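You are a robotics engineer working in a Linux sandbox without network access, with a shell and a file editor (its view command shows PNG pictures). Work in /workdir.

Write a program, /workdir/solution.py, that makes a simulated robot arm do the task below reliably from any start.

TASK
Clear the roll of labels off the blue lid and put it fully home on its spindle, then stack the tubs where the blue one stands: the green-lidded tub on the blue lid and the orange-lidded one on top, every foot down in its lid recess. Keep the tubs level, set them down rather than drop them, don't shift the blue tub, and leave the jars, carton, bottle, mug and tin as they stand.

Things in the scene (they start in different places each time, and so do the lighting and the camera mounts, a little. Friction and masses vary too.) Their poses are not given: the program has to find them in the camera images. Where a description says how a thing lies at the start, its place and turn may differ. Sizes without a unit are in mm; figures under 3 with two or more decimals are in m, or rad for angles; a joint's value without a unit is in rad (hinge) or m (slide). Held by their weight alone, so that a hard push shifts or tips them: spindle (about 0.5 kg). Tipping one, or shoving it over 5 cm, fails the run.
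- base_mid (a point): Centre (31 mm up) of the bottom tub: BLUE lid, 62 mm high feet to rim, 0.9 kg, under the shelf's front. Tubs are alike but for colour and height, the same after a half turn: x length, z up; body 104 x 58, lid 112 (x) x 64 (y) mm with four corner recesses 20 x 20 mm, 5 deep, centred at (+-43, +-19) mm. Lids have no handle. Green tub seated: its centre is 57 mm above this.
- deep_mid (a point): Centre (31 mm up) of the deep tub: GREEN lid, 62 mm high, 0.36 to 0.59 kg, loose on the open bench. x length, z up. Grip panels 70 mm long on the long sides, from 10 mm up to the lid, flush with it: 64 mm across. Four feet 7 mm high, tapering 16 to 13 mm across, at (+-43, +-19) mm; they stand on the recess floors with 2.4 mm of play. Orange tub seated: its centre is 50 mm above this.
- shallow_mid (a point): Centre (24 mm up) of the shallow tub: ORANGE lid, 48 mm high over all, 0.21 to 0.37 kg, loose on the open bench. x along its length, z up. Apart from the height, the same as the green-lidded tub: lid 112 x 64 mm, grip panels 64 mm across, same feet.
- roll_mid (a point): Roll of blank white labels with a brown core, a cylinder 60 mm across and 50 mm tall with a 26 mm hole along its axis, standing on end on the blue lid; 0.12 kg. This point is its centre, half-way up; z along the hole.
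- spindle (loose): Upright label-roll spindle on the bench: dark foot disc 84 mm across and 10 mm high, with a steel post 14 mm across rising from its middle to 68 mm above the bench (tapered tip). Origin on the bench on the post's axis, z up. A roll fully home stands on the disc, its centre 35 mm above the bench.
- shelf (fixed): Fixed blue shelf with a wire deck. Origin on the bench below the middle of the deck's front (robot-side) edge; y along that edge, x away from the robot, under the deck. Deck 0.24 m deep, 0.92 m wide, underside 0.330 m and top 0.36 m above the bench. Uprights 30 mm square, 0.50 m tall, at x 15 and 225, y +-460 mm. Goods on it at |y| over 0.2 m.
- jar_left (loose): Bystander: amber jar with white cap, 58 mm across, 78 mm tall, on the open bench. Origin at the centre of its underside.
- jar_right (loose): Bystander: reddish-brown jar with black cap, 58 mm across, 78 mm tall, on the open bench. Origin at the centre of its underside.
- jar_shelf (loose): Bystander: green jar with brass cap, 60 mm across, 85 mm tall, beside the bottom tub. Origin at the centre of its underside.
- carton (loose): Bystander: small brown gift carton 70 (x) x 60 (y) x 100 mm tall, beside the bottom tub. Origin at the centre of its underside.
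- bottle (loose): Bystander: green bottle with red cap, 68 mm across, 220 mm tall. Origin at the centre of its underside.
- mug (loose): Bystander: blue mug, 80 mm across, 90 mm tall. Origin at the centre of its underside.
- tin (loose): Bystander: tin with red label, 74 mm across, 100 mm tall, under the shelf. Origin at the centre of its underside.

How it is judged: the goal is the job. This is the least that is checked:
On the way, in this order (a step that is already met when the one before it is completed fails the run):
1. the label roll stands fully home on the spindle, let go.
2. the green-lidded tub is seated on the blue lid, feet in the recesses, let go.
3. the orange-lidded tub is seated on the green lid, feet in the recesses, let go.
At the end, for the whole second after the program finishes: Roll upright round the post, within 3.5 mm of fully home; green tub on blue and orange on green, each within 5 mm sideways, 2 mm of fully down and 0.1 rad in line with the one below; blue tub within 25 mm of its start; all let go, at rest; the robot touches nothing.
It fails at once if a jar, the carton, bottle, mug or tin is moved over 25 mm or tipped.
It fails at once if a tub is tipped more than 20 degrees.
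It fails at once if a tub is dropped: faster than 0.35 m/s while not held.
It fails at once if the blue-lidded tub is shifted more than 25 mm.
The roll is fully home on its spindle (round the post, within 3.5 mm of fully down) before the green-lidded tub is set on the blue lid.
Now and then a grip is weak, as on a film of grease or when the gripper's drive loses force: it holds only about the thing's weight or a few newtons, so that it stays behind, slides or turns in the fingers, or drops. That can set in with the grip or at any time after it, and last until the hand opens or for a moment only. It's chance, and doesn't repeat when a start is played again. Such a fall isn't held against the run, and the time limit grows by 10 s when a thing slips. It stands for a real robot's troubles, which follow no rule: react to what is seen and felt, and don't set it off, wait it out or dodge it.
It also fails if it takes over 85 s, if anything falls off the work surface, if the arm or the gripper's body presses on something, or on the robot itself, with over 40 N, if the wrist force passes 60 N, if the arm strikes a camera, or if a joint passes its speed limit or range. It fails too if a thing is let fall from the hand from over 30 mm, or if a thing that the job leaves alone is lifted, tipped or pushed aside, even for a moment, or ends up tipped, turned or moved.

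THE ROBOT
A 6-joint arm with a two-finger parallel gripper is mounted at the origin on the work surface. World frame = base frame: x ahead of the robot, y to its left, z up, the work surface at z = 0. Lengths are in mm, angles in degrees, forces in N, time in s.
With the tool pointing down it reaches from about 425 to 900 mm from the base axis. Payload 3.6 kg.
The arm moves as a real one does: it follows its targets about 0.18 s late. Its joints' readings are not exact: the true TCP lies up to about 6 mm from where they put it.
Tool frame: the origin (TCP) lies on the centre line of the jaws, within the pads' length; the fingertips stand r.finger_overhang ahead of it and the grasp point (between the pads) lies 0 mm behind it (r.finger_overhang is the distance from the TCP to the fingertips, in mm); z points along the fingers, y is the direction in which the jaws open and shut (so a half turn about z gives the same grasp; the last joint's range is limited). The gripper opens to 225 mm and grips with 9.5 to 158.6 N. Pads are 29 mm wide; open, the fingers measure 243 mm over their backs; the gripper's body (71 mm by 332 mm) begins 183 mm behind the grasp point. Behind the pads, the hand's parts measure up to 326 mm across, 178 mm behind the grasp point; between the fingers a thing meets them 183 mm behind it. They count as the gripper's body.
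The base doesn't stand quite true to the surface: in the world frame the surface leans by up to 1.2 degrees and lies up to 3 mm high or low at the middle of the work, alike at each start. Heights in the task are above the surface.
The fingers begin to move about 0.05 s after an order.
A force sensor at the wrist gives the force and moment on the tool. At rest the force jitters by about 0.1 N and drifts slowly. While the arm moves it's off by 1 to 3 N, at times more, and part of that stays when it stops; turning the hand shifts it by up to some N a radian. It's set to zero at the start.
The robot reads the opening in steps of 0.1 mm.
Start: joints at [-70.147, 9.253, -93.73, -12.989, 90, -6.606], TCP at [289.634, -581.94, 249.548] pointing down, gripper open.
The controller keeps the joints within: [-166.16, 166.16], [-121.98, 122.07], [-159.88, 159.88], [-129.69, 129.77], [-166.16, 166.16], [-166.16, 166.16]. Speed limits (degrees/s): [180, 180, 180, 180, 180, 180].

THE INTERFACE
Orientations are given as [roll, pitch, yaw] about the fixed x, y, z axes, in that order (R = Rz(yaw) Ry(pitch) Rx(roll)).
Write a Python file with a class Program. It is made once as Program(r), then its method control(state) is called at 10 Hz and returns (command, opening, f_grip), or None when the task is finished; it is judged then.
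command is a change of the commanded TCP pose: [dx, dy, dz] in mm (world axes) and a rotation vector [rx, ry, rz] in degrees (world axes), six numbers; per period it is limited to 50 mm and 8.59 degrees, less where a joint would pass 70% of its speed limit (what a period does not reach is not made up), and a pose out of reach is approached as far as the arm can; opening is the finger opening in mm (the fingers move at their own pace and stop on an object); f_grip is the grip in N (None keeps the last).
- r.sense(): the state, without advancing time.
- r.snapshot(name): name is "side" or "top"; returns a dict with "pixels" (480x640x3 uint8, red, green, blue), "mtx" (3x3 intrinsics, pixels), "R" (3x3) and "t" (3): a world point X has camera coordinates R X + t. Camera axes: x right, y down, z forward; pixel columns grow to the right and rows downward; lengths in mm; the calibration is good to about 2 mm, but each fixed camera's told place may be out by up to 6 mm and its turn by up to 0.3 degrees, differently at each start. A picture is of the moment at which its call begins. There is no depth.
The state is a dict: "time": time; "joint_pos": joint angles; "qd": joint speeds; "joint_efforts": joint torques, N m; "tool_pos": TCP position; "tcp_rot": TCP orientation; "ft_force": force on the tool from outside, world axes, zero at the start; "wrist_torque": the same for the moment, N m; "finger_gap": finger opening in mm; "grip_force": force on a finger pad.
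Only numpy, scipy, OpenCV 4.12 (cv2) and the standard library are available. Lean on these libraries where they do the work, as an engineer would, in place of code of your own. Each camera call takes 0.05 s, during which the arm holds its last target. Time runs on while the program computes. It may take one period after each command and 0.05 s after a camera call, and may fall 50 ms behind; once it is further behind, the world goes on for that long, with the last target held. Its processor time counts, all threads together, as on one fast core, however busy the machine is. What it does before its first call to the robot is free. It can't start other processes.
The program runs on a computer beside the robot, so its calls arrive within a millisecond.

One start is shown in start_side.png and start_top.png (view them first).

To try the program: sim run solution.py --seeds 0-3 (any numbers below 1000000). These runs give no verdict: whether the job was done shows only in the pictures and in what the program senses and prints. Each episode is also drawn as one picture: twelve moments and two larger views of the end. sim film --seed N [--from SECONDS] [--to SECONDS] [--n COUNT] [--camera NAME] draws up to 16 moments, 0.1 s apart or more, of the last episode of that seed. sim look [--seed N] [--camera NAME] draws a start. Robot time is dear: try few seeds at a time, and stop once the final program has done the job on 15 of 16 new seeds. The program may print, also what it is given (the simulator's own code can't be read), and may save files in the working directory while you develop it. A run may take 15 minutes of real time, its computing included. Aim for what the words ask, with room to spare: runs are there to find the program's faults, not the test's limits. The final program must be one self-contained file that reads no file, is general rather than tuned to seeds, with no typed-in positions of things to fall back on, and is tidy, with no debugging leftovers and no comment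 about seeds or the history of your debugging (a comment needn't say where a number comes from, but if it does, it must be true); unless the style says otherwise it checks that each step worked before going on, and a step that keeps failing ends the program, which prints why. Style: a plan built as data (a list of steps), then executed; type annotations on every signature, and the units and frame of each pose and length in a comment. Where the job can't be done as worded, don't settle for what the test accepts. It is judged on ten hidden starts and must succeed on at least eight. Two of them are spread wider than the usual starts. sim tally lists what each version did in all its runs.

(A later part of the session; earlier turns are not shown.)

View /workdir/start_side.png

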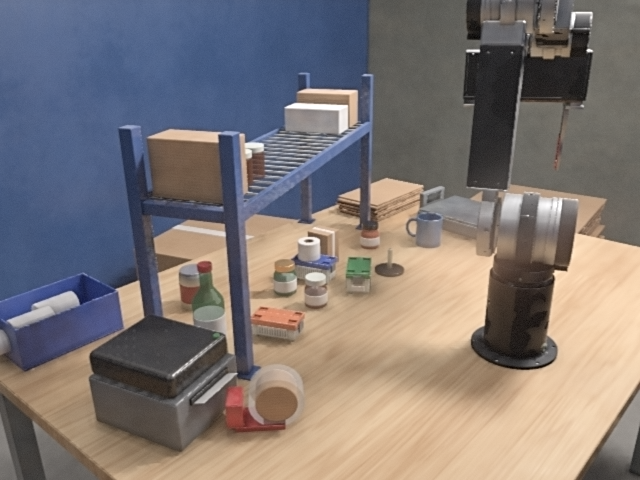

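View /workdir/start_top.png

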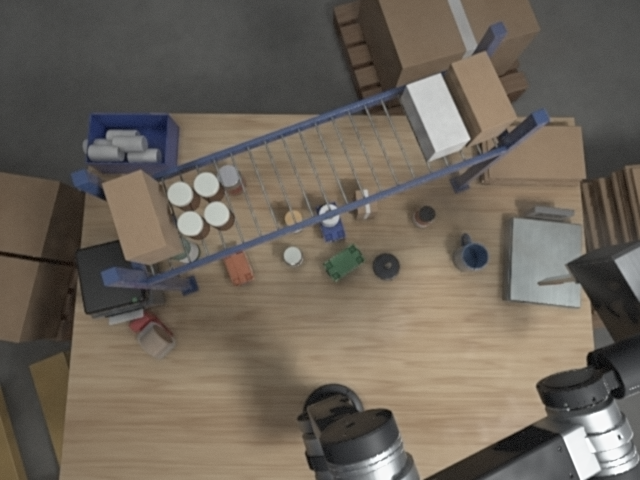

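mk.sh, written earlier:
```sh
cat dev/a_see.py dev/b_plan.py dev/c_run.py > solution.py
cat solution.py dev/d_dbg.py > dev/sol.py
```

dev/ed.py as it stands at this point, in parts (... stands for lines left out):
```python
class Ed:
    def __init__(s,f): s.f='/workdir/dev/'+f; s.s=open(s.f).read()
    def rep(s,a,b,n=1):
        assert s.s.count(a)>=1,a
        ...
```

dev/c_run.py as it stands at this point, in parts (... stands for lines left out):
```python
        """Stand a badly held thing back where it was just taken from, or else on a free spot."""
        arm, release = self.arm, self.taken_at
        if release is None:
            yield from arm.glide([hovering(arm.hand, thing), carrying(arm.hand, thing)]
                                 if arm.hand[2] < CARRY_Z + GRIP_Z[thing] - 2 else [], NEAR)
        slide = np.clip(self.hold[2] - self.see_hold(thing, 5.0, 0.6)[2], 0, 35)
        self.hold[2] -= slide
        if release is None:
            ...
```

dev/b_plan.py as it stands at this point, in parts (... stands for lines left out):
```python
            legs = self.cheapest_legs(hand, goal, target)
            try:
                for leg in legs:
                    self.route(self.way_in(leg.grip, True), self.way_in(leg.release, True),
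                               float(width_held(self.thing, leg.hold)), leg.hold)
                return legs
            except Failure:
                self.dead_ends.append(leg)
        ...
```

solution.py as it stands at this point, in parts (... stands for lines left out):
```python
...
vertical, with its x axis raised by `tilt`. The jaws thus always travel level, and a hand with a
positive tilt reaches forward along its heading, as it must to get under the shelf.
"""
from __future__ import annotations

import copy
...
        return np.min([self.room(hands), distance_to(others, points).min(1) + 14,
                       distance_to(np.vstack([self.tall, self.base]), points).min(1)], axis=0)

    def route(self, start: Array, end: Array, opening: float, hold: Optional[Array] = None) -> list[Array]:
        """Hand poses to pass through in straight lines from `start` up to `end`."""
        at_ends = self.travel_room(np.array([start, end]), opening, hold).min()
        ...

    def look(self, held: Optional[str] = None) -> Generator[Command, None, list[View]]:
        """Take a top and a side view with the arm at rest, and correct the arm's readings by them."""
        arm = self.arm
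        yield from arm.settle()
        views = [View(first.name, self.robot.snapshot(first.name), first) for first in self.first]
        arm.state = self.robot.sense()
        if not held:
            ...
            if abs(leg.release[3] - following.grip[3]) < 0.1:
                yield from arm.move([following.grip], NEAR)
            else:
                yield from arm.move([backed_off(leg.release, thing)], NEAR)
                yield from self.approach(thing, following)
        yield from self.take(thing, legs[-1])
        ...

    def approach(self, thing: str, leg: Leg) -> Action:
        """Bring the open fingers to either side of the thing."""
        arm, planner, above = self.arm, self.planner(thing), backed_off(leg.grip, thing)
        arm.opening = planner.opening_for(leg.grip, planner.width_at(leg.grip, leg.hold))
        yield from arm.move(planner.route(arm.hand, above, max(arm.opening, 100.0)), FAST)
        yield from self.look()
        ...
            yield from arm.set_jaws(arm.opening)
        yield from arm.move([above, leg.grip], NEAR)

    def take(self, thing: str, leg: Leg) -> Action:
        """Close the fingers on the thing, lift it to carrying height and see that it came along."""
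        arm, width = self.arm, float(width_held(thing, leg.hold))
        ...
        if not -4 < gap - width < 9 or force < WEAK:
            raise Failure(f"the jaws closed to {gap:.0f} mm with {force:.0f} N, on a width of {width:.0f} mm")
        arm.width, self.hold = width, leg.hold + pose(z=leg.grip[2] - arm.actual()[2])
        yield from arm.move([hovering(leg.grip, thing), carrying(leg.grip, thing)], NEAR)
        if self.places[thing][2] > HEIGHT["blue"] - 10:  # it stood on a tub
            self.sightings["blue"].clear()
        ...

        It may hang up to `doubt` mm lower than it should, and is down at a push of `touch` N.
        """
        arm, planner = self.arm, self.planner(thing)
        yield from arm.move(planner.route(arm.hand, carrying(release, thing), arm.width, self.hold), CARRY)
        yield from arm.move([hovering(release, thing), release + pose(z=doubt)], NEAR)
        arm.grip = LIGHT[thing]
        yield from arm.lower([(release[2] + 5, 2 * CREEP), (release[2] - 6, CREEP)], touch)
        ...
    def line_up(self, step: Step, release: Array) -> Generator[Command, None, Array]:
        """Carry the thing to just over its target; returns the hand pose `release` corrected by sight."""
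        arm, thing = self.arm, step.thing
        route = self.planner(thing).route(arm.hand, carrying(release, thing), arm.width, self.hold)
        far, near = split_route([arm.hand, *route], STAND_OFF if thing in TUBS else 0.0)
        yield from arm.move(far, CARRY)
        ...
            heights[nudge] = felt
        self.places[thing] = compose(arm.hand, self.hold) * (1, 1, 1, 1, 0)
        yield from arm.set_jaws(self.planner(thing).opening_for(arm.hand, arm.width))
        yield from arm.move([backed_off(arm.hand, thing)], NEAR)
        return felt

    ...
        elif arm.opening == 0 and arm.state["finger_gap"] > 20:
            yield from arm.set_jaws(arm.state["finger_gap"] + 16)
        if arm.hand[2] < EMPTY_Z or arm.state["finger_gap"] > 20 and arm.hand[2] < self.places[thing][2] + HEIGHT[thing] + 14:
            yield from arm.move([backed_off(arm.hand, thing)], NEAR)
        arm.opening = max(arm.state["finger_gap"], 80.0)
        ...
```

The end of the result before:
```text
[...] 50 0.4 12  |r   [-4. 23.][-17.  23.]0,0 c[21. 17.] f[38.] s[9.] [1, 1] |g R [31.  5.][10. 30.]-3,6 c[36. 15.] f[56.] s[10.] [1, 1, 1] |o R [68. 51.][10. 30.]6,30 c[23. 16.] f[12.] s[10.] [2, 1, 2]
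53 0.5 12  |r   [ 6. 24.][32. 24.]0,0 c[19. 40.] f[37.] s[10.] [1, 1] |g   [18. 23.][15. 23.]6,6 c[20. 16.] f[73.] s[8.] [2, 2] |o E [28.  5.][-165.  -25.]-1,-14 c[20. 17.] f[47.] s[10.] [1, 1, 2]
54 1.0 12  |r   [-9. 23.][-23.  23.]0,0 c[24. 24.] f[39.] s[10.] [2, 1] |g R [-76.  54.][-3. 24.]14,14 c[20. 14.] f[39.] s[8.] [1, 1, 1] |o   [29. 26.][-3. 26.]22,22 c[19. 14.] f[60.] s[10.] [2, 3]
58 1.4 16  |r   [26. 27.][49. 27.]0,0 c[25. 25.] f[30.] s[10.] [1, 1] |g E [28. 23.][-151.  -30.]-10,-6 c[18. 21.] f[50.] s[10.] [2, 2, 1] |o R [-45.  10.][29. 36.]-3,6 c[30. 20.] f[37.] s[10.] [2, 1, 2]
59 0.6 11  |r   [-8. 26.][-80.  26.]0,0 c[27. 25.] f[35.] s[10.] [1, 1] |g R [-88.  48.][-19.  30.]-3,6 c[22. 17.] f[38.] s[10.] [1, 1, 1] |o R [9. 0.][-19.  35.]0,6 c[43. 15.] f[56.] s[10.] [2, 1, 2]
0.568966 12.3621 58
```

```bash
cd /workdir; python3 - <<'E'
import sys; sys.path.insert(0,'/workdir/dev')
from ed import Ed
e=Ed('c_run.py')
e.rep("yield from arm.move([backed_off(leg.release, thing)], NEAR)","yield from self.back_off(thing)")
e.rep("""        arm, planner, above = self.arm, self.planner(thing), backed_off(leg.grip, thing)
""","""        arm, planner = self.arm, self.planner(thing)
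        above = planner.way_in(leg.grip, loaded=False)
""")
e.rep('''    def take(self''','''    def back_off(self, thing: str) -> Action:
        """Draw the open fingers away from the thing."""
        yield from self.arm.move([self.planner(thing).way_in(self.arm.hand, loaded=False)], NEAR)

    def take(self''')
e.rep("carrying(leg.grip, thing)], NEAR)","self.planner(thing).way_in(leg.grip, loaded=True)], NEAR)")
e.rep("""        arm = self.arm
        yield from arm.move(self.planner(thing).route(arm.hand, carrying(release, thing), arm.width, self.hold), CARRY)
""","""        yield from self.arm.move(self.planner(thing).carry_route(self.arm.hand, release, self.hold), CARRY)
""")
e.rep("self.planner(thing).route(arm.hand, carrying(release, thing), arm.width, self.hold)","self.planner(thing).carry_route(arm.hand, release, self.hold)")
e.rep("yield from arm.move([backed_off(arm.hand, thing)], NEAR)","yield from self.back_off(thing)",2)
e.rep("""            yield from arm.glide([hovering(arm.hand, thing), carrying(arm.hand, thing)]
                                 if arm.hand[2] < CARRY_Z + GRIP_Z[thing] - 2 else [], NEAR)
""","""            if arm.hand[2] < CARRY_Z + GRIP_Z[thing] - 2:
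                yield from arm.glide([hovering(arm.hand, thing), carrying(arm.hand, thing)], NEAR)
""")
e.save()
e=Ed('b_plan.py')
e.rep("""                    self.route(self.way_in(leg.grip, True), self.way_in(leg.release, True),
                               float(width_held(self.thing, leg.hold)), leg.hold)
""","""                    self.carry_route(self.way_in(leg.grip, loaded=True), leg.release, leg.hold)
""")
e.rep('''    def route(self''','''    def carry_route(self, start: Array, release: Array, hold: Array) -> list[Array]:
        """Hand poses that carry the thing from `start` to where it can be brought down to `release`."""
        return self.route(start, self.way_in(release, loaded=True), float(width_held(self.thing, hold)), hold)

    def route(self''')
e.save()
E
cat > dev/probe2.py <<'E'
exec(open('/workdir/dev/a_see.py').read().replace('from __future__ import annotations',''))
E
sh dev/mk.sh; python3 -m pyflakes solution.py 2>/dev/null; (cat dev/a_see.py; cat <<'E'

class Program:
    def __init__(self, r):
        P,_=survey([View(n, r.snapshot(n)) for n in TOP+SIDE]); s=P['shelf']; print('shelf %.0f %.0f %.0f'%(s[0],s[1],np.degrees(s[3])))
    def control(self, s): return None
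E
) > dev/probe2.py; sim run dev/sol.py --seeds 6-9 | cut -c1-260 | grep -v 'look hand'
```

```text
seed 6: ran (56.28 s, 1.48 s of it while the program computed)
  peaks (forces smoothed over 0.04 s; joint_speed as a share of its limit): {'wrist_N': 14.72, 'joint_speed': 0.52}
  printed:
    0.0 LEGS roll [(([685.2,  14.4,  90. ,   0. ,  27. ]), ([ 475.9, -349.1,   38. ,  -12.5,   27. ]), ([  0.,   0., -28.,   0., -27.]))]
    6.0   see_hold roll [-1.1  0.5  0.9 -0.   0.7] [0.24, 0.05] sig [1.8 0.6 1.9 0.7 2. ] sh [-0.1 -0.2] 
    7.8   locate_target spindle [-0.1 -0.   0.  -0.3 -0. ] [1.0, 0.57] sig [0.4 0.4 0.  4.5 0. ] sh [ 0.5 -0.1] 
    7.8   locate_target spindle [ 0.4 -2.4  0.  -0.3 -0. ] [1.0, 0.55] sig [0.4 0.4 0.  4.5 0. ] sh [ 0.  -0.1] 
    9.2   see_hold roll [ 0.3 -1.4  0.6  0.   0.9] [0.32, 0.08] sig [1.4 0.8 1.6 0.7 1.6] sh [-0. -0.] 
    12.2   lower: above floor 7.3 dF [-2.4  3.3 11.3] z [-0.   0.  -0.2 -0.2  8.4 11.3]
    14.1   verify roll [-1.  -1.4 -0.   0.  -0.5] [0.85, 0.74] sig [0.6 0.5 0.7 2.8 0.8] sh [-0. -0.] 
    14.1 s: roll is on spindle: 1.4 mm aside, 0.1 mm high, 79% of its outline seen.
    14.1 LEGS green [(([539.1,  45.7,  32. ,  -7.2,   0. ]), ([385., 180.,  32., -60.,   0.]), ([  0.,   0., -32.,   0.,  -0.])), (([386.5, 177.4,  32. , -60. ,  33. ]), ([676.9,  15.7,  89. ,  -6.1,  33. ]), ([ -3.,   0., -32.,   0., -33.]))]
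    19.3   see_hold green [ 1.7  0.2  0.5 -0.1  0.6] [0.0, 0.47] sig [3.6 2.7 1.8 0.7 0.7] sh [-0.1 -0.1] 
    23.0   lower: above floor 7.6 dF [-5.1 -1.5 18.1] z [ 1.4  1.5  1.1  1.4 12.1 18.1]
    26.3   see_hold green [-1.   1.2 -0.3 -0.4 -0.3] [0.2, 0.22] sig [1.  0.7 1.4 0.5 0.6] sh [-0.5 -0. ] 
    28.3   see_hold green [-2.6  1.8 -0.4  0.1 -0.7] [0.3, 0.38] sig [1.2 0.6 1.5 0.6 0.7] sh [-0.6 -0.1] 
    28.3   locate_target blue [ 1.7  1.1  0.   1.6 -0. ] [0.77, 0.27] sig [1.3 0.3 0.  0.6 0. ] sh [-0.3 -0.2] 
    28.3   locate_target blue [ 3.8 -0.1 -0.   1.4 -0. ] [0.72, 0.43] sig [3.6 0.3 0.  0.6 0. ] sh [-0.5  0.3] 
    30.4   see_hold green [ 1.3  0.5  2.2 -0.   0.3] [0.12, 0.28] sig [2.1 0.8 0.8 0.7 0.7] sh [-0. -0.] 
    33.2   lower: above floor 7.9 dF [-3.9  0.7  9.8] z [-0.7 -0.6 -0.6  1.9  7.2  9.8]
    34.6   verify green [ 0.3 -0.3  2.8  0.2  0. ] [0.6, 0.62] sig [1.8 0.3 0.6 0.7 0.5] sh [ 0. -0.] 
    34.6 s: green is on blue: 0.3 mm aside, 1.8 mm high, 61% of its outline seen.
    34.6 LEGS orange [(([512. , 369.5,  27. , -46.5,  10. ]), ([384. , 235.9,  27. , -80. ,  10. ]), ([  6.,   0., -27.,   0., -10.])), (([385.5, 227. ,  27. , -80. ,  34.5]), ([680.8,  16.2, 141. ,  -4.1,  34.5]), ([ -3. ,   0. , -27. ,   0. , -34.5]))]
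    40.4   see_hold orange [-0.7 -0.6 -0.1  0.2  1. ] [0.33, 0.17] sig [1.  0.7 1.4 0.6 0.8] sh [-0.4 -0.1] 
    43.8   lower: above floor 7.6 dF [-3.7 -2.9 18.2] z [ 1.9  1.8  1.7  1.7 12.  18.2]
    47.1   see_hold orange [ 0.8  1.9 -0.5 -0.2  0.1] [0.25, 0.37] sig [0.8 0.7 1.3 0.6 0.6] sh [-0.6 -0.1] 
    49.4   see_hold orange [ 0.6  1.9 -0.4  0.1  0.4] [0.15, 0.12] sig [1.4 0.8 1.6 0.6 0.9] sh [-0.2  0. ] 
    49.4   locate_target green [ 2.4  0.2  0.   0.1 -0. ] [0.7, 0.73] sig [0.9 0.3 0.  0.7 0. ] sh [ 0.1 -0.4] 
    49.4   locate_target green [ 0.1 -1.1  0.  -1.8 -0. ] [0.7, 0.77] sig [0.9 0.3 0.  0.7 0. ] sh [ 0.1 -0.4] 
    51.3   see_hold orange [ 1.4  0.9 -1.5 -0.  -0.1] [0.15, 0.3] sig [1.1 1.1 0.9 0.6 0.7] sh [-0.  0.] 
    53.4   lower: above floor 8.2 dF [-3.3  0.4 10.4] z [ 0.  -0.1 -0.3  4.2  9.3 10.4]
    54.9   verify orange [ 0.3 -1.6 -0.8 -0.  -0.1] [0.62, 0.52] sig [1.  0.4 0.7 0.7 0.7] sh [-0.  0.] 
    54.9 s: orange is on green: 1.6 mm aside, 0.2 mm high, 57% of its outline seen.
    Done: the roll is home and the tubs are stacked.
    max force 15
    /workdir/data/run_6421_19.pkl
seed 7: ran (87.64 s, 2.84 s of it while the program computed)
  peaks (forces smoothed over 0.04 s; joint_speed as a share of its limit): {'wrist_N': 27.45, 'joint_speed': 0.51}
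  printed:
    0.0 LEGS roll [(([678.8,  96.7,  90. ,  -1.7,  24. ]), ([521.5, -86.7,  38. ,  46.4,  24. ]), ([  0.,   0., -28.,   0., -24.]))]
    5.2   !! gap 60.263999999999996 grip 9.691811445300118 [-3.1  1.1 -0.1] [678.8  97.3  90.7  -1.7  24.1]
    5.3 s: roll on spindle, try 1: the grip has gone weak.
    5.3   see_hold roll [-2.3  0.8  1.   0.  -0.8] [0.15, 0.33] sig [1.4 1.1 1.7 0.7 1.6] sh [-0.2 -0.2] 
    6.8   lower: above floor 12.9 dF [-4.4 -0.6 13.3] z [ 1.   0.5  0.4  7.4 12.5 13.3]
    8.2   search roll [-5.7 -2.3 -0.  -0.3 -0. ] [0.31, 0.58] sig [0.9 0.6 0.  5.7 0. ] sh [-1.7 -0.2] [789.5 -15.9  -0.   -0.3  -0. ]
    8.2   search roll [-7.  -0.7  0.1  0.1  0. ] [0.36, 0.48] sig [0.9 0.6 2.2 5.7 0. ] sh [-0.5 -0.3] [679.2  96.6  62.1   7.6   0. ]
    8.2   search roll [ 0.7  3.8 -0.3  0.  -0. ] [0.0, 0.21] sig [5.7 3.2 2.5 5.7 0. ] sh [-0.1  0.1] [585.  196.3  47.7 -22.5   0. ]
    8.2   search roll [  3.  -12.4  -1.3  -0.   -0. ] [0.06, 0.07] sig [3.4 2.6 2.5 5.7 0. ] sh [-0.1  0.8] [ 612.1 -359.6   60.7   68.3    0. ]
    8.2 LEGS roll [(([789.5, -15.9,  28. ,  47.7,  57. ]), ([521.5, -86.7,  38. ,  70.5,  57. ]), ([  0.,   0., -28.,   0., -57.]))]
    13.5   !! gap 65.98799999999999 grip 37.32624259120257 [-4.1  0.1  2.1] [789.8 -16.   29.   47.9  57.1]
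    13.6   !! gap 65.98799999999999 grip 37.48261987666524 [-5.9  1.7 -3.1] [789.8 -16.   29.   47.9  57.1]
    13.7   !! gap 66.096 grip 37.56427924337913 [-3.9 -1.  -5.3] [789.8 -16.   29.1  47.9  57.1]
    13.8   !! gap 66.096 grip 37.57261324702995 [-4.7 -0.5 -5.1] [790.9 -17.6  33.3  48.2  56.9]
    13.9   !! gap 66.096 grip 37.57512492447859 [-5.1 -0.7 -4.1] [790.9 -17.4  43.8  48.1  56.9]
    14.0   !! gap 66.096 grip 37.574997051560786 [-5.  -1.  -3.7] [791.  -17.3  57.2  48.1  56.9]
    14.1   !! gap 66.096 grip 37.5746310177783 [-5.4 -0.8 -2.5] [791.2 -17.3  71.1  48.1  56.9]
    14.2   !! gap 66.096 grip 37.57380659255432 [-5.3 -1.3 -1.4] [791.3 -17.1  84.9  48.1  56.9]
    14.3   !! gap 66.096 grip 37.575413107842905 [-4.8 -1.3 -2.5] [791.3 -17.   96.4  48.1  56.9]
    14.4   !! gap 66.096 grip 37.57465818300261 [-4.8 -1.  -3.3] [790.7 -16.6 103.2  48.   56.9]
    14.5   see_hold roll [ 5.3 -0.5  0.4  0.  -1.3] [0.29, 0.0] sig [1.3 1.3 2.8 0.7 1.7] sh [0. 0.] 
         rival [  5.1  -3.8 -10.8  -0.   -8.7] 0.21
    14.5   !! gap 66.096 grip 37.56968704255996 [-4.4 -0.7 -3.4] [790.  -16.1 106.5  47.8  56.9]
    15.0   !! gap 66.096 grip 37.56814962383942 [-4.   0.3 -6.4] [789.5 -15.5 108.2  47.6  57. ]
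    15.1   !! gap 66.096 grip 37.5564928521635 [-3.2  0.8 -2.4] [788.7 -17.5 108.5  47.2  57.1]
    15.2   !! gap 66.096 grip 37.565175944182556 [-3.6 -0.2 -2.9] [788.7 -23.9 113.4  46.5  57.4]
    15.3   !! gap 66.096 grip 37.57774237761623 [-5.5 -0.5 -3.8] [786.6 -36.5 114.1  44.3  57.4]
    15.4   !! gap 66.096 grip 37.58617146173492 [-6.1 -1.1 -3.5] [783.6 -52.6 113.7  41.5  57.4]
    15.5   !! gap 66.096 grip 37.57956884801388 [-5.3 -1.1 -4. ] [780.8 -66.4 113.6  39.   57.4]
    15.6   !! gap 66.096 grip 37.556212650379166 [-2.8  0.2 -0. ] [778.8 -74.9 113.7  37.5  57.4]
    15.7   !! gap 66.096 grip 37.55134539969731 [-3.2  1.2 -4.4] [775.9 -79.1 113.   36.8  57.3]
    15.8   !! gap 66.096 grip 37.558946230856236 [-3.1  0.4 -4.3] [768.6 -81.8 109.5  35.8  57. ]
    15.9   !! gap 66.096 grip 37.56641572021181 [-5.4  0.3 -3.4] [756.8 -84.9 110.6  36.5  56.8]
    16.0   !! gap 66.096 grip 37.57111532278941 [-5.   0.3 -3.6] [740.7 -87.4 114.3  37.3  56.8]
    16.1   !! gap 66.096 grip 37.571075484738685 [-4.4 -0.9 -4. ] [722.4 -90.1 118.7  38.2  56.8]
    16.2   !! gap 66.096 grip 37.58004611969227 [-5.4 -0.7 -3.6] [703.1 -92.9 123.3  39.2  56.7]
    16.3   !! gap 66.096 grip 37.58917933606426 [-5.7 -1.2 -3.4] [683.7 -95.6 127.9  40.2  56.7]
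    16.4   !! gap 66.096 grip 37.59405761156813 [-6.5 -0.7 -2.6] [665.8 -97.7 132.   41.1  56.7]
    16.5   !! gap 66.096 grip 37.586855255649425 [-6.  -0.7 -3.5] [651.8 -99.  135.   41.8  56.8]
    16.6   !! gap 66.096 grip 37.57078415117576 [-4.2 -0.9 -2.7] [643.3 -99.5 136.8  42.2  56.8]
    16.7   !! gap 66.096 grip 37.56882685323944 [-5.   1.3 -4.3] [638.6 -99.6 137.6  42.5  56.8]
    16.8   !! gap 66.096 grip 37.56671977811493 [-5.1 -0.  -3.8] [632.3 -98.  136.1  42.6  56.8]
    16.9   !! gap 66.096 grip 37.57217338483315 [-4.5 -0.7 -3.5] [626.1 -98.2 136.1  43.5  56.9]
    17.0   !! gap 66.096 grip 37.571228684537346 [-4.5 -0.3 -3.9] [619.7 -99.8 138.1  45.   57.1]
    17.1   !! gap 66.096 grip 37.57276450807694 [-4.1 -0.8 -2.9] [ 612.  -102.   139.8   46.7   57.2]
    17.2   !! gap 66.096 grip 37.572902594693005 [-4.3 -0.9 -2.8] [ 603.5 -104.2  141.1   48.5   57.2]
    17.3   !! gap 66.096 grip 37.57291430971236 [-5.  -1.3 -3.4] [ 594.8 -106.4  142.6   50.3   57.2]
    17.4   !! gap 66.096 grip 37.57260302067152 [-5.  -1.1 -4.4] [ 586.1 -108.6  144.3   52.1   57.2]
    17.5   !! gap 66.096 grip 37.57291937246919 [-4.8 -1.4 -3.4] [ 577.3 -110.7  145.9   53.9   57.2]
    17.6   !! gap 66.096 grip 37.573759556980804 [-4.8 -1.7 -4.4] [ 568.6 -112.8  147.6   55.8   57.3]
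    17.7   !! gap 66.096 grip 37.5732716442144 [-4.9 -1.1 -4.5] [ 559.8 -115.   149.4   57.6   57.3]
    17.8   !! gap 66.096 grip 37.57404260948533 [-4.7 -0.8 -2.6] [ 551.2 -117.3  152.2   59.7   57.2]
    17.9   !! gap 66.096 grip 37.57409674784867 [-4.2 -1.8 -2.7] [ 542.9 -120.   155.8   61.9   57.1]
    18.0   !! gap 66.096 grip 37.576490871288115 [-4.9 -1.6 -3.9] [ 534.2 -122.3  158.    63.8   57.1]
    18.1   !! gap 66.096 grip 37.58073262986727 [-4.7 -2.3 -3.3] [ 525.5 -124.4  159.7   65.6   57.1]
    18.2   !! gap 66.096 grip 37.58389767666813 [-5.2 -2.6 -3.4] [ 517.6 -126.4  161.3   67.3   57.1]
    18.3   locate_target spindle [-0.7 -0.3  0.   0.  -0. ] [0.83, 0.71] sig [0.6 0.5 0.  4.6 0. ] sh [ 0.  -0.3] 
    18.3   locate_target spindle [-2.9 -4.2  0.   0.1 -0. ] [0.83, 0.74] sig [0.6 0.5 0.  4.6 0. ] sh [-0.5 -0.1] 
    18.3   !! gap 66.096 grip 37.58625327216578 [-5.2 -2.3 -2.8] [ 511.5 -127.9  162.6   68.6   57.1]
    18.4   !! gap 66.096 grip 37.57778484156006 [-5.5 -1.3 -3.5] [ 507.8 -129.   163.4   69.5   57.1]
    18.5   !! gap 66.096 grip 37.60002068956965 [-4.5 -4.7 -0.9] [ 506.8 -129.3  162.7   69.9   57.1]
    18.6   !! gap 66.096 grip 37.58869159311871 [-5.7 -2.6 -2.8] [ 507.8 -129.2  159.9   70.4   57. ]
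    18.7   !! gap 66.096 grip 37.576998137519695 [-4.5 -2.1 -2.8] [ 509.2 -123.9  150.8   71.2   56.8]
    18.8   !! gap 66.096 grip 37.569318285095505 [-5.5 -1.8 -3.8] [ 512.2 -115.4  139.9   71.1   56.8]
    18.9   !! gap 66.096 grip 37.56095170072513 [-4.3 -0.8 -5.2] [ 515.4 -106.5  128.5   71.1   56.8]
    19.0   !! gap 66.096 grip 37.56897591709276 [-3.9 -1.4 -4.7] [517.9 -98.8 118.9  71.1  56.8]
    19.1   !! gap 66.096 grip 37.56839092224254 [-4.3 -1.5 -4.5] [519.5 -93.8 112.9  71.   56.8]
    19.2   !! gap 66.096 grip 37.57301377103431 [-4.6 -1.6 -4. ] [520.7 -90.8 110.3  70.8  56.9]
    19.3   !! gap 66.096 grip 37.57382252471871 [-4.8 -1.9 -3.6] [521.2 -89.1 109.3  70.7  57. ]
    19.4   !! gap 66.096 grip 37.57465301328921 [-4.7 -1.5 -3.9] [521.4 -88.1 108.9  70.6  57. ]
    19.6   see_hold roll [ 0.4  2.5 -0.4  0.  -0.1] [0.05, 0.0] sig [2.  1.7 3.  0.7 2. ] sh [0. 0.] 
         rival [-1.2  1.6 -7.9 -0.  13.5] 0.12
         rival [  4.9   3.8 -10.1   0.   -9.5] 0.1
    19.6 s: roll on spindle, try 2: it has slid 8 mm and tipped 14 degrees in the fingers.
    19.6   !! gap 66.096 grip 37.575330544350436 [-4.9 -1.7 -3.7] [521.5 -87.4 108.7  70.5  57. ]
    19.7   !! gap 66.096 grip 37.594775406760164 [-3.2 -4.2 -2.7] [521.6 -87.1 108.6  70.5  57. ]
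    19.8   !! gap 66.096 grip 37.56587608149857 [-6.4  0.2 -7.2] [521.6 -87.1 108.6  70.5  57.1]
    19.9   !! gap 66.096 grip 37.55309948188369 [-3.9 -0.6 -3.7] [519.2 -84.1 111.6  69.7  57.4]
    20.0   !! gap 66.096 grip 37.57312699963222 [-4.7 -0.8 -3.4] [519.6 -86.8 121.4  69.1  57.5]
    20.1   !! gap 66.096 grip 37.582663749635685 [-4.5 -1.  -2.5] [518.  -93.9 132.1  69.2  57.5]
    20.2   !! gap 66.096 grip 37.589618229540065 [-5.5 -2.5 -2.3] [ 515.3 -102.2  142.9   69.2   57.5]
    20.4   see_hold roll [-1.1  0.7 -0.1 -0.   0.2] [0.06, 0.0] sig [2.2 2.2 3.  0.7 2.1] sh [0. 0.] 
         rival [  3.    1.7 -10.8  -0.    4.1] 0.09
         rival [  5.1   1.  -24.2  -0.    4.8] 0.08
         rival [ 2.6  2.7 -6.7 -0.  12.8] 0.14
    20.4   !! gap 66.096 grip 37.57436356652761 [-4.3 -2.3 -3.2] [ 512.2 -112.1  155.4   69.3   57.5]
    20.6   !! gap 66.096 grip 37.56573079605005 [-3.2 -2.1 -3.3] [ 509.6 -119.2  162.6   70.    57.3]
    20.7   !! gap 66.096 grip 37.55997214568197 [-2.2 -1.8 -3.1] [ 506.8 -120.3  163.6   70.4   57.2]
    20.8   !! gap 66.096 grip 37.563760528864805 [-3.  -1.8 -3.3] [ 498.4 -120.8  164.    71.1   57.1]
    20.9   !! gap 66.096 grip 37.56833591294708 [-3.9 -1.8 -3.4] [ 482.7 -120.7  164.    72.2   57.1]
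    21.0   !! gap 66.096 grip 37.57507048663683 [-4.9 -2.  -4.1] [ 461.  -120.2  163.9   73.8   57. ]
    21.1   !! gap 66.096 grip 37.582662088098004 [-5.5 -1.8 -3.8] [ 436.5 -119.5  163.9   75.5   57. ]
    21.2   !! gap 66.096 grip 37.58610811113613 [-6.3 -2.2 -3.9] [ 413.6 -119.4  164.4   77.3   56.9]
    21.3   !! gap 67.068 grip 11.25295216228551 [-6.3 -3.  -2.4] [ 396.1 -119.6  165.1   78.8   56.8]
    21.4   !! gap 67.068 grip 11.275767439474293 [-5.1 -4.7 -1.7] [ 385.8 -119.9  165.6   79.7   56.8]
    21.5   !! gap 67.068 grip 11.252251744590467 [-5.6 -2.9 -2.9] [ 381.2 -117.9  164.4   80.    56.9]
    21.6   !! gap 67.068 grip 11.26274456273677 [-5.3 -3.5 -2.5] [ 378.  -112.1  159.5   79.7   57.2]
    21.7   !! gap 67.068 grip 11.248455096501857 [-4.2 -3.3 -4.1] [ 376.9 -106.   149.8   80.3   57. ]
    21.8   !! gap 67.068 grip 11.242861287282722 [-4.3 -2.3 -3.6] [378.1 -97.2 139.   80.5  57. ]
    21.9   !! gap 67.068 grip 11.229567594200489 [-4.4  0.1 -2.4] [379.8 -87.9 127.8  80.6  57. ]
    22.0   !! gap 67.068 grip 11.235445632992196 [-4.8 -1.6 -2.8] [381.7 -79.8 116.7  80.8  56.8]
    22.1   !! gap 67.068 grip 11.240936055583006 [-4.9 -1.9 -3.3] [382.9 -75.6 103.6  80.9  56.7]
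    22.2   !! gap 67.068 grip 11.243138442005147 [-4.3 -3.2 -4.3] [383.2 -74.1  88.8  81.   56.7]
    22.3   !! gap 67.068 grip 11.242379192080989 [-4.8 -2.5 -5.4] [383.4 -73.6  73.7  81.   56.7]
    22.4   !! gap 67.068 grip 11.245469376481196 [-4.6 -3.  -4.8] [383.3 -73.3  61.2  80.9  56.7]
    22.5   !! gap 67.068 grip 11.243920167435135 [-4.6 -2.1 -4.2] [383.6 -72.9  53.3  80.8  56.7]
    22.6   !! gap 67.068 grip 11.24410092830658 [-4.4 -2.  -4. ] [384.3 -72.2  49.4  80.5  56.8]
    22.7   !! gap 67.068 grip 11.245207914907951 [-4.2 -2.  -3.8] [384.6 -71.5  47.7  80.3  56.9]
    22.8   !! gap 67.068 grip 11.244979278744722 [-4.4 -2.1 -3.7] [384.8 -70.9  47.   80.2  57. ]
    22.9   !! gap 67.068 grip 11.245746260974556 [-4.7 -2.5 -3.3] [384.9 -70.6  46.6  80.1  57. ]
    23.0   !! gap 67.068 grip 11.245562241419975 [-4.8 -2.4 -3.4] [385.  -70.4  46.4  80.1  57. ]
    23.1   !! gap 67.068 grip 11.245891677826876 [-4.6 -2.1 -3.4] [385.1 -70.3  45.6  80.1  57. ]
    23.2   !! gap 67.068 grip 11.246295395358175 [-4.6 -2.4 -4. ] [385.1 -70.3  44.4  80.   57.1]
    23.3   !! gap 67.068 grip 11.245829730760306 [-5.  -2.3 -3.8] [385.1 -70.3  43.1  80.   57.1]
    23.4   !! gap 67.068 grip 11.245839508337667 [-4.9 -2.3 -3.8] [385.1 -70.3  41.7  80.   57.1]
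    23.5   !! gap 67.068 grip 11.246101889955753 [-4.8 -2.2 -3.9] [385.1 -70.3  40.3  80.   57.1]
    23.6   !! gap 67.068 grip 11.24615541419189 [-4.5 -2.4 -3.9] [385.1 -70.3  39.2  80.   57.1]
    23.7   !! gap 67.068 grip 11.245575419670786 [-4.4 -2.4 -3.8] [385.1 -70.3  38.2  80.   57.1]
    23.8   !! gap 67.068 grip 11.245515991213324 [-4.5 -2.3 -3.9] [385.1 -70.3  37.5  80.   57.1]
    23.9   !! gap 67.068 grip 11.24592499305436 [-4.6 -2.2 -4. ] [385.1 -70.3  36.7  80.   57.1]
    24.0   !! gap 67.068 grip 11.245731127601175 [-4.8 -2.5 -4. ] [385.1 -70.3  36.   80.   57.1]
    24.1   !! gap 67.068 grip 11.24584582837997 [-4.5 -2.3 -3.6] [385.1 -70.3  35.3  80.   57.1]
    24.2   !! gap 67.068 grip 11.24670154058549 [-4.6 -2.1 -3.6] [385.1 -70.3  34.6  80.   57.1]
    24.3   !! gap 67.068 grip 11.246789579818142 [-4.7 -2.4 -3.7] [385.1 -70.3  33.9  80.   57.1]
    24.4   !! gap 67.068 grip 11.246429796337907 [-4.8 -2.5 -3.8] [385.1 -70.3  33.2  80.   57.1]
    24.5   !! gap 67.068 grip 11.246722868818324 [-4.8 -2.3 -3.9] [385.1 -70.3  32.5  80.   57.1]
    24.6   !! gap 67.068 grip 11.245875169843202 [-4.9 -2.5 -3.5] [385.1 -70.3  31.8  80.   57.1]
    24.7   !! gap 67.068 grip 11.25295275622193 [-4.8 -2.5 -3.2] [385.1 -70.3  31.1  80.   57.1]
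    24.8   !! gap 67.068 grip 11.274123821604007 [-4.6 -2.7 -2.8] [385.1 -70.3  30.4  80.   57.1]
    24.9   !! gap 67.068 grip 11.292776068657986 [-4.6 -2.8 -2.3] [385.1 -70.3  29.7  80.   57.1]
    25.0   !! gap 67.068 grip 11.311377768251987 [-4.8 -3.  -1.9] [385.2 -70.3  29.1  80.   57.1]
    25.1   !! gap 67.068 grip 11.340653149891295 [-5.  -3.  -1.4] [385.2 -70.3  28.4  80.   57.1]
    25.2   !! gap 67.068 grip 11.657854316526937 [-10.7  -5.9  16.9] [385.2 -70.3  27.7  80.   57.1]
    25.3   !! gap 66.96 grip 11.560458195340289 [-8.3 -3.9 13.7] [385.3 -70.2  27.2  80.   57.1]
    25.4   lower: above floor 3.5 dF [-3.7 -0.9 18.6] z [ 2.   2.5  2.9  3.4 21.7 18.6]
    27.3   search roll [ 6.4 -3.9 -0.   0.1 -0. ] [0.07, 0.4] sig [2.9 1.9 0.  5.7 0. ] sh [-0.6  0.1] [796.4 -11.9  -0.    0.1  -0. ]
    27.3   search roll [-0.2 -1.9 -0.8  0.4 -0. ] [0.56, 0.38] sig [0.8 0.6 2.2 5.7 0. ] sh [-0.4 -0.1] [681.1  97.4  61.2   7.9  -0. ]
    27.3   search roll [ 8.6 -8.1  0.1  0.  -0. ] [0.14, 0.0] sig [1.8 1.3 3.  5.7 0. ] sh [0. 0.] [ 607.5 -384.9   62.1   68.3    0. ]
    27.3 LEGS roll [(([681.1,  97.4,  89.2,  -4.1,  27. ]), ([520.8, -87. ,  38. ,  46.5,  27. ]), ([  0.,   0., -28.,   0., -27.]))]
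    33.8   see_hold roll [-0.6  0.2  0.9 -0.   0.2] [0.31, 0.12] sig [1.6 0.6 1.6 0.7 1.9] sh [-0.3 -0.2] 
    35.3   locate_target spindle [ 0.6  0.3  0.  -0.  -0. ] [0.86, 0.67] sig [0.5 0.5 0.  4.5 0. ] sh [ 0.6 -0.2] 
    35.3   locate_target spindle [-1.9 -3.6 -0.   0.1 -0. ] [0.83, 0.67] sig [0.5 0.5 0.  4.6 0. ] sh [-0.8  0. ] 
    36.6   see_hold roll [-1.4 -2.8 -1.9 -0.   0.2] [0.7, 0.04] sig [0.7 0.7 1.5 0.7 1. ] sh [-0.  0.] 
    40.1   lower: above floor 5.7 dF [-2.7  2.3 12.7] z [ 0.4  0.4  0.2  0.2  7.7 12.7]
    42.1   verify roll [ 0.2  0.3  0.5 -0.   0.3] [0.83, 0.83] sig [0.7 0.4 0.7 2.8 0.8] sh [-0.1 -0. ] 
    42.1 s: roll is on spindle: 0.3 mm aside, 0.3 mm high, 83% of its outline seen.
    42.1 LEGS green [(([ 574.7, -323.4,   32. ,  -21.7,   16.5]), ([ 426.9, -321.2,   32. ,  -10. ,   16.5]), ([ -7. ,   0. , -32. ,  90. , -16.5])), (([ 420.5, -317. ,   32. ,   80. ,   33. ]), ([673.3,  97.2,  89. ,   7.5,  33. ]), ([ -3.,   0., -32.,   0., 
    47.4   see_hold green [ 0.3  1.2 -2.5  0.  -0.3] [0.0, 0.18] sig [3.3 3.1 1.8 0.7 1.5] sh [0.  0.3] 
    50.2   lower: above floor 12.7 dF [ 2.4  1.7 13.2] z [ 0.8  1.2  1.2  4.3 10.7 13.2]
    56.9   see_hold green [ 3.1  0.2  1.5  0.3 -0. ] [0.28, 0.27] sig [1.2 0.8 1.7 0.6 0.9] sh [-0.3 -0.3] 
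    59.5   see_hold green [-0.2  0.   0.7 -0.1 -0.2] [0.35, 0.3] sig [1.5 0.6 1.7 0.6 1.4] sh [ 0.1 -0.1] 
    59.5   locate_target blue [-3.  -0.2 -0.   0.5  0. ] [0.88, 0.23] sig [1.4 0.3 0.  0.6 0. ] sh [ 0.4 -0.4] 
    59.5   locate_target blue [ 1.6 -0.9  0.  -0.4 -0. ] [0.87, 0.27] sig [1.2 0.3 0.  0.6 0. ] sh [ 0.6 -0.3] 
    61.6   see_hold green [ 0.8  0.6 -1.3  0.  -2. ] [0.18, 0.3] sig [2.  0.6 0.9 0.7 0.8] sh [-0.  0.] 
    64.2   lower: above floor 9.1 dF [-2.8 -0.2 10.9] z [ 0.1  0.1 -0.   2.7  7.8 10.9]
    65.6   verify green [ 2.3 -0.6 -0.6 -0.4 -0.4] [0.7, 0.7] sig [1.7 0.3 0.6 0.6 0.6] sh [-0.  0.] 
    65.6 s: green is on blue: 2.3 mm aside, 0.4 mm high, 70% of its outline seen.
    65.6 LEGS orange [(([515.8, 184.1,  27. , -22.5,   5. ]), ([281.5, 277.4,  27. , -60. ,   5. ]), ([ -3.,   0., -27.,   0.,  -5.])), (([281.5, 277.4,  27. , -60. ,  36. ]), ([672.7,  96.2, 141. ,   7.6,  36. ]), ([ -3.,   0., -27.,   0., -36.]))]
    70.9   see_hold orange [-0.5 -0.5 -0.2  0.   0.7] [0.0, 0.3] sig [3.9 2.  1.9 0.6 0.7] sh [0. 0.] 
    74.7   lower: above floor 7.4 dF [-1.8 -1.8 13.6] z [ 1.4  1.5  1.5  1.6  8.3 13.6]
    78.0   see_hold orange [ 0.7 -1.7 -1.5 -0.1  0.2] [0.18, 0.23] sig [0.9 1.1 1.3 0.6 0.7] sh [-0.3  0.1] 
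    80.6   see_hold orange [ 2.3 -1.6 -1.8  0.2 -0.6] [0.15, 0.37] sig [3.2 0.7 1.5 0.5 0.7] sh [-0.3  0.2] 
    80.6   locate_target green [-0.7 -0.1  0.   0.1 -0. ] [0.85, 0.67] sig [0.9 0.3 0.  0.5 0. ] sh [ 0.2 -0.2] 
    80.6   locate_target green [ 7.4 -1.3  0.  -0.2 -0. ] [0.87, 0.63] sig [0.9 0.3 0.  0.5 0. ] sh [ 0.2 -0.2] 
    82.3   see_hold orange [ 0.2  1.3 -1.5  0.  -0.3] [0.1, 0.4] sig [1.6 0.8 0.8 0.6 0.6] sh [-0.  0.] 
    84.8   lower: above floor 8.3 dF [-3.1 -0.2  7.9] z [-0.6 -0.4 -0.4  0.5  5.2  7.9]
    86.3   verify orange [ 1.8 -1.5 -0.7  0.3  0.1] [0.63, 0.78] sig [1.5 0.4 0.6 0.8 0.5] sh [-0.  0.] 
    86.3 s: orange is on green: 1.8 mm aside, 0.3 mm high, 71% of its outline seen.
    Done: the roll is home and the tubs are stacked.
    max force 27
    /workdir/data/run_6438_34.pkl
seed 8: ran (68.13 s, 1.52 s of it while the program computed)
  peaks (forces smoothed over 0.04 s; joint_speed as a share of its limit): {'wrist_N': 15.15, 'joint_speed': 0.52}
  printed:
    0.0 LEGS roll [(([660.4,   4.5,  90. ,   1.7,  21. ]), ([396.9, 203.2,  38. , -58.2,  21. ]), ([  0.,   0., -28.,   0., -21.]))]
    5.8   see_hold roll [-0.6  0.7  1.2 -0.   0.3] [0.15, 0.17] sig [1.5 1.  1.7 0.7 1.8] sh [-0.2 -0.2] 
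    7.5   locate_target spindle [ 0.2  0.4 -0.   0.3 -0. ] [1.0, 0.88] sig [0.4 0.4 0.  4.5 0. ] sh [-0.2  0.3] 
    7.5   locate_target spindle [ 2.6  0.3 -0.   0.3 -0. ] [1.0, 0.86] sig [0.4 0.4 0.  4.5 0. ] sh [-0.1  0.4] 
    8.6   see_hold roll [-1.3 -0.9  1.9  0.  -0.7] [0.56, 0.48] sig [0.5 0.4 0.5 0.7 0.7] sh [-0. -0.] 
    11.3   lower: above floor 9.3 dF [-4.5 -0.7 12.9] z [-0.3 -0.1  0.1 -0.2  9.  12.9]
    13.2   verify roll [ 0.7  0.1  1.5 -0.2 -0.1] [1.0, 0.87] sig [0.4 0.3 0.5 2.8 0.6] sh [-0. -0.] 
    13.2 s: roll is on spindle: 0.7 mm aside, 1.9 mm high, 93% of its outline seen.
    13.2 LEGS green [(([ 432.7, -113.9,   32. ,  -32.9,    0. ]), ([420., -20.,  32., -80.,   0.]), ([  0.,   0., -32.,   0.,  -0.])), (([419. , -14.1,  32. , -80. ,  31.5]), ([663.3,   3.9,  89. ,  -2.3,  31.5]), ([  6. ,   0. , -32. ,   0. , -31.5]))]
    18.7   see_hold green [-0.9 -1.9 -2.1  0.1  0.5] [0.17, 0.08] sig [1.9 0.8 2.  0.7 1.6] sh [-0.2  0.2] 
    22.0   lower: above floor 9.8 dF [-5.3  1.  20.9] z [ 1.7  1.6  1.2  1.5 15.8 20.9]
    25.2   see_hold green [-0.7 -0.8  0.6 -0.1 -0.8] [0.43, 0.23] sig [1.3 0.6 1.6 0.6 1. ] sh [-0.  -0.2] 
    26.9   see_hold green [ 0.2  1.6  0.6 -0.  -0.3] [0.18, 0.13] sig [1.9 0.6 1.7 0.7 0.8] sh [-0.1 -0.1] 
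    26.9   locate_target blue [-2.1  1.4  0.  -0.4 -0. ] [0.73, 0.33] sig [3.5 0.3 0.  0.7 0. ] sh [ 0.6 -0.8] 
    26.9   locate_target blue [-1.2 -0.8  0.   0.8 -0. ] [0.7, 0.32] sig [3.5 0.3 0.  0.7 0. ] sh [ 0.5 -0.8] 
    29.4   see_hold green [-0.2 -0.9 -3.1 -0.  -0.1] [0.15, 0.33] sig [1.9 0.9 0.9 0.7 0.7] sh [-0.  0.] 
    32.7   lower: above floor 7.7 dF [-3.6  0.1 11.4] z [ 2.4  1.3  1.3  1.4  6.7 11.4]
    34.2   verify green [ 0.4  0.2 -2.3 -1.7 -0.1] [0.72, 0.58] sig [1.9 0.3 0.7 0.7 0.6] sh [-0.  0.] 
    34.2 s: green is on blue: 0.4 mm aside, -0.8 mm high, 65% of its outline seen.
    34.2 LEGS orange [(([ 519.8, -243.7,   27. ,   -3.1,    0. ]), ([ 490., -220.,   27.,  -30.,    0.]), ([ -0.,   0., -27.,  90.,  -0.])), (([ 491.5, -217.4,   27. ,   60. ,   34.5]), ([670.7,   5.2, 141. ,  -4.4,  34.5]), ([ -3. ,   0. , -27. ,   0. , -34.5
    39.8   see_hold orange [ 0.6  0.7  0.5 -0.1  0.7] [0.18, 0.15] sig [1.5 0.8 1.8 0.6 1.2] sh [ 0.1 -0.1] 
    43.0   lower: above floor 7.7 dF [-2.2  1.5 13.3] z [ 0.8  0.8  1.   1.1  9.6 13.3]
    50.2   see_hold orange [-0.9  1.   0.3  0.  -0.7] [0.18, 0.15] sig [1.1 1.3 1.8 0.6 0.9] sh [-0.  -0.1] 
    52.7   see_hold orange [ 0.2 -0.1 -0.3 -0.3  0.2] [0.3, 0.37] sig [1.3 0.7 1.7 0.6 0.7] sh [-0.3 -0. ] 
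    52.7   locate_target green [ 2.9 -0.1  0.   1.6 -0. ] [0.77, 0.83] sig [0.8 0.3 0.  0.7 0. ] sh [0.6 0.3] 
    52.7   locate_target green [ 1.6 -2.7  0.  -3.  -0. ] [0.77, 0.83] sig [0.8 0.4 0.  0.7 0. ] sh [0.5 0.3] 
    54.5   see_hold orange [0.2 2.9 0.1 0.1 0.3] [0.12, 0.37] sig [1.1 1.2 0.8 0.6 0.6] sh [-0. -0.] 
    56.4   lower: above floor 13.2 dF [-0.1  0.1  9.5] z [-0.4 -0.3 -0.3  0.6  7.1  9.5]
    58.7   lower: above floor 13.2 dF [-2.6  0.   8.4] z [-0.3 -0.4 -0.1  2.6  6.5  8.4]
    60.6   lower: above floor 13.3 dF [-2.   0.6  8.7] z [0.3 0.2 0.1 1.9 6.1 8.7]
    62.7   lower: above floor 13.3 dF [-3.2  0.5  8.6] z [-0.4 -0.6 -0.3  2.3  7.1  8.6]
    65.3   lower: above floor 8.4 dF [-2.7  0.   8.8] z [0.4 0.5 0.5 2.4 6.2 8.8]
    66.8   verify orange [-0.6 -1.   0.4  0.4  0.1] [0.35, 0.65] sig [1.2 0.6 0.7 1.  0.5] sh [ 0. -0.] 
    66.8 s: orange is on green: 1.0 mm aside, 0.9 mm high, 50% of its outline seen.
    Done: the roll is home and the tubs are stacked.
    max force 16
    /workdir/data/run_6400_15.pkl
seed 9: ran (61.98 s, 1.48 s of it while the program computed)
  peaks (forces smoothed over 0.04 s; joint_speed as a share of its limit): {'wrist_N': 14.01, 'joint_speed': 0.51}
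  printed:
    0.0 LEGS roll [(([669.3,  71.8,  90. ,   1.7,  19.5]), ([ 497.2, -398.9,   38. ,   13. ,   19.5]), ([  0. ,   0. , -28. ,   0. , -19.5]))]
    6.1   see_hold roll [-1.7  0.3  2.5  0.   0.5] [0.08, 0.31] sig [1.4 1.6 1.7 0.7 1.6] sh [-0.3 -0.4] 
    8.2   locate_target spindle [-0.2  0.2  0.  -0.1 -0. ] [1.0, 0.83] sig [0.5 0.4 0.  4.5 0. ] sh [-0.6 -1.1] 
    8.2   locate_target spindle [-2.6 -4.5  0.  -0.1 -0. ] [1.0, 0.88] sig [0.5 0.4 0.  4.5 0. ] sh [-0.6 -1.1] 
    9.5   see_hold roll [-2.3 -0.1  2.4  0.   0.5] [0.39, 0.32] sig [0.8 0.8 0.9 0.7 1. ] sh [-0.1 -0. ] 
    12.8   lower: above floor 6.5 dF [-3.   2.2 11.5] z [-0.2 -0.  -0.1 -0.1  8.3 11.5]
    14.6   verify roll [ 1.2 -1.6  1.2 -0.1  0.2] [0.85, 0.8] sig [0.6 0.5 0.7 2.9 0.7] sh [-0.1 -0. ] 
    14.6 s: roll is on spindle: 1.6 mm aside, 0.6 mm high, 82% of its outline seen.
    14.6 LEGS green [(([492.2, 354.2,  32. ,  15.6,  21. ]), ([530.9, 237. ,  32. ,  50. ,  21. ]), ([ -9.1,   0. , -32. , -90. , -21. ])), (([527.3, 228.1,  32. , -40. ,  33. ]), ([686.7,  74.7,  89. ,  13.3,  33. ]), ([ -3.,   0., -32.,   0., -33.]))]
    21.3   see_hold green [ 1.8  0.9 -0.4 -0.2 -0.1] [0.22, 0.42] sig [1.4 0.6 1.4 0.6 0.5] sh [0.2 0.1] 
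    24.9   lower: above floor 7.6 dF [-4.1  0.2 11.6] z [ 1.   0.9  1.   1.3  7.2 11.6]
    32.3   see_hold green [ 0.9  0.5  0.5  0.2 -0. ] [0.15, 0.2] sig [1.2 0.9 1.5 0.6 0.6] sh [ 0.1 -0. ] 
    33.9   see_hold green [ 1.1 -0.2  1.4 -0.1  0.4] [0.23, 0.45] sig [1.2 0.6 1.5 0.6 0.6] sh [-0.2 -0.2] 
    33.9   locate_target blue [ 2.4  0.2  0.  -0.4 -0. ] [0.63, 0.82] sig [0.9 0.4 0.  0.6 0. ] sh [ 0.2 -1. ] 
    33.9   locate_target blue [ 6.3  0.6  0.   1.2 -0. ] [0.63, 0.82] sig [0.9 0.4 0.  0.6 0. ] sh [ 0.2 -1. ] 
    36.1   see_hold green [ 1.3 -1.8 -0.2  0.  -0.8] [0.15, 0.38] sig [1.3 0.8 0.9 0.7 0.9] sh [-0.  0.] 
    38.6   lower: above floor 7.2 dF [-4.9 -1.9  9. ] z [0.5 1.  1.3 1.  5.6 9. ]
    40.1   verify green [ 1.3 -0.  -1.   0.8  0.2] [0.4, 0.75] sig [1.4 0.4 0.6 0.7 0.5] sh [-0.  0.] 
    40.1 s: green is on blue: 1.3 mm aside, -0.4 mm high, 57% of its outline seen.
    40.1 LEGS orange [(([484.8,  37.8,  27. , -31.3,   0. ]), ([455.,  30.,  27., -80.,   0.]), ([  0.,   0., -27.,   0.,  -0.])), (([454. ,  35.9,  27. , -80. ,  37.5]), ([681.5,  73.7, 141. ,  13.7,  37.5]), ([  6. ,   0. , -27. ,   0. , -37.5]))]
    45.6   see_hold orange [ 1.   0.4  0.4  0.3 -0.3] [0.0, 0.27] sig [4.2 2.  1.9 0.6 0.8] sh [-0.1 -0.1] 
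    49.2   lower: above floor 7.6 dF [-4.8  0.4 17.3] z [ 1.3  1.3  1.2  1.4 11.1 17.3]
    52.7   see_hold orange [-1.3  0.1  1.1  0.   0.2] [0.35, 0.38] sig [0.9 0.6 1.5 0.6 0.6] sh [-0.1 -0.2] 
    54.5   see_hold orange [ 2.5  2.1 -0.3  0.2  0.4] [0.33, 0.25] sig [1.  0.6 1.6 0.6 0.7] sh [-0.2  0. ] 
    54.5   locate_target green [ 0.1 -0.2  0.   0.1  0. ] [0.47, 0.95] sig [1.  0.4 0.  0.7 0. ] sh [ 0.1 -0.5] 
    54.5   locate_target green [ 0.2 -0.2  0.   3.7  0. ] [0.47, 0.95] sig [1.  0.4 0.  0.7 0. ] sh [ 0.1 -0.5] 
    57.1   see_hold orange [-1.4  0.6  0.2 -0.   0.4] [0.2, 0.28] sig [1.2 0.8 0.9 0.6 1.1] sh [-0. -0.] 
    59.2   lower: above floor 7.6 dF [-2.7  0.2  8.2] z [-0.1 -0.  -0.2  1.3  6.   8.2]
    60.6   verify orange [ 2.5 -2.1 -0.5  2.5  1.2] [0.4, 0.72] sig [0.7 0.5 0.6 0.7 0.5] sh [-0. -0.] 
    60.6 s: orange is on green: 2.5 mm aside, 0.1 mm high, 56% of its outline seen.
    Done: the roll is home and the tubs are stacked.
    max force 14
    /workdir/data/run_6552_19.pkl
seed 6 drawn, picture: /workdir/pics/film_82_6.png
seed 7 drawn, picture: /workdir/pics/film_82_7.png
seed 8 drawn, picture: /workdir/pics/film_82_8.png
seed 9 drawn, picture: /workdir/pics/film_82_9.png
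4 run
```

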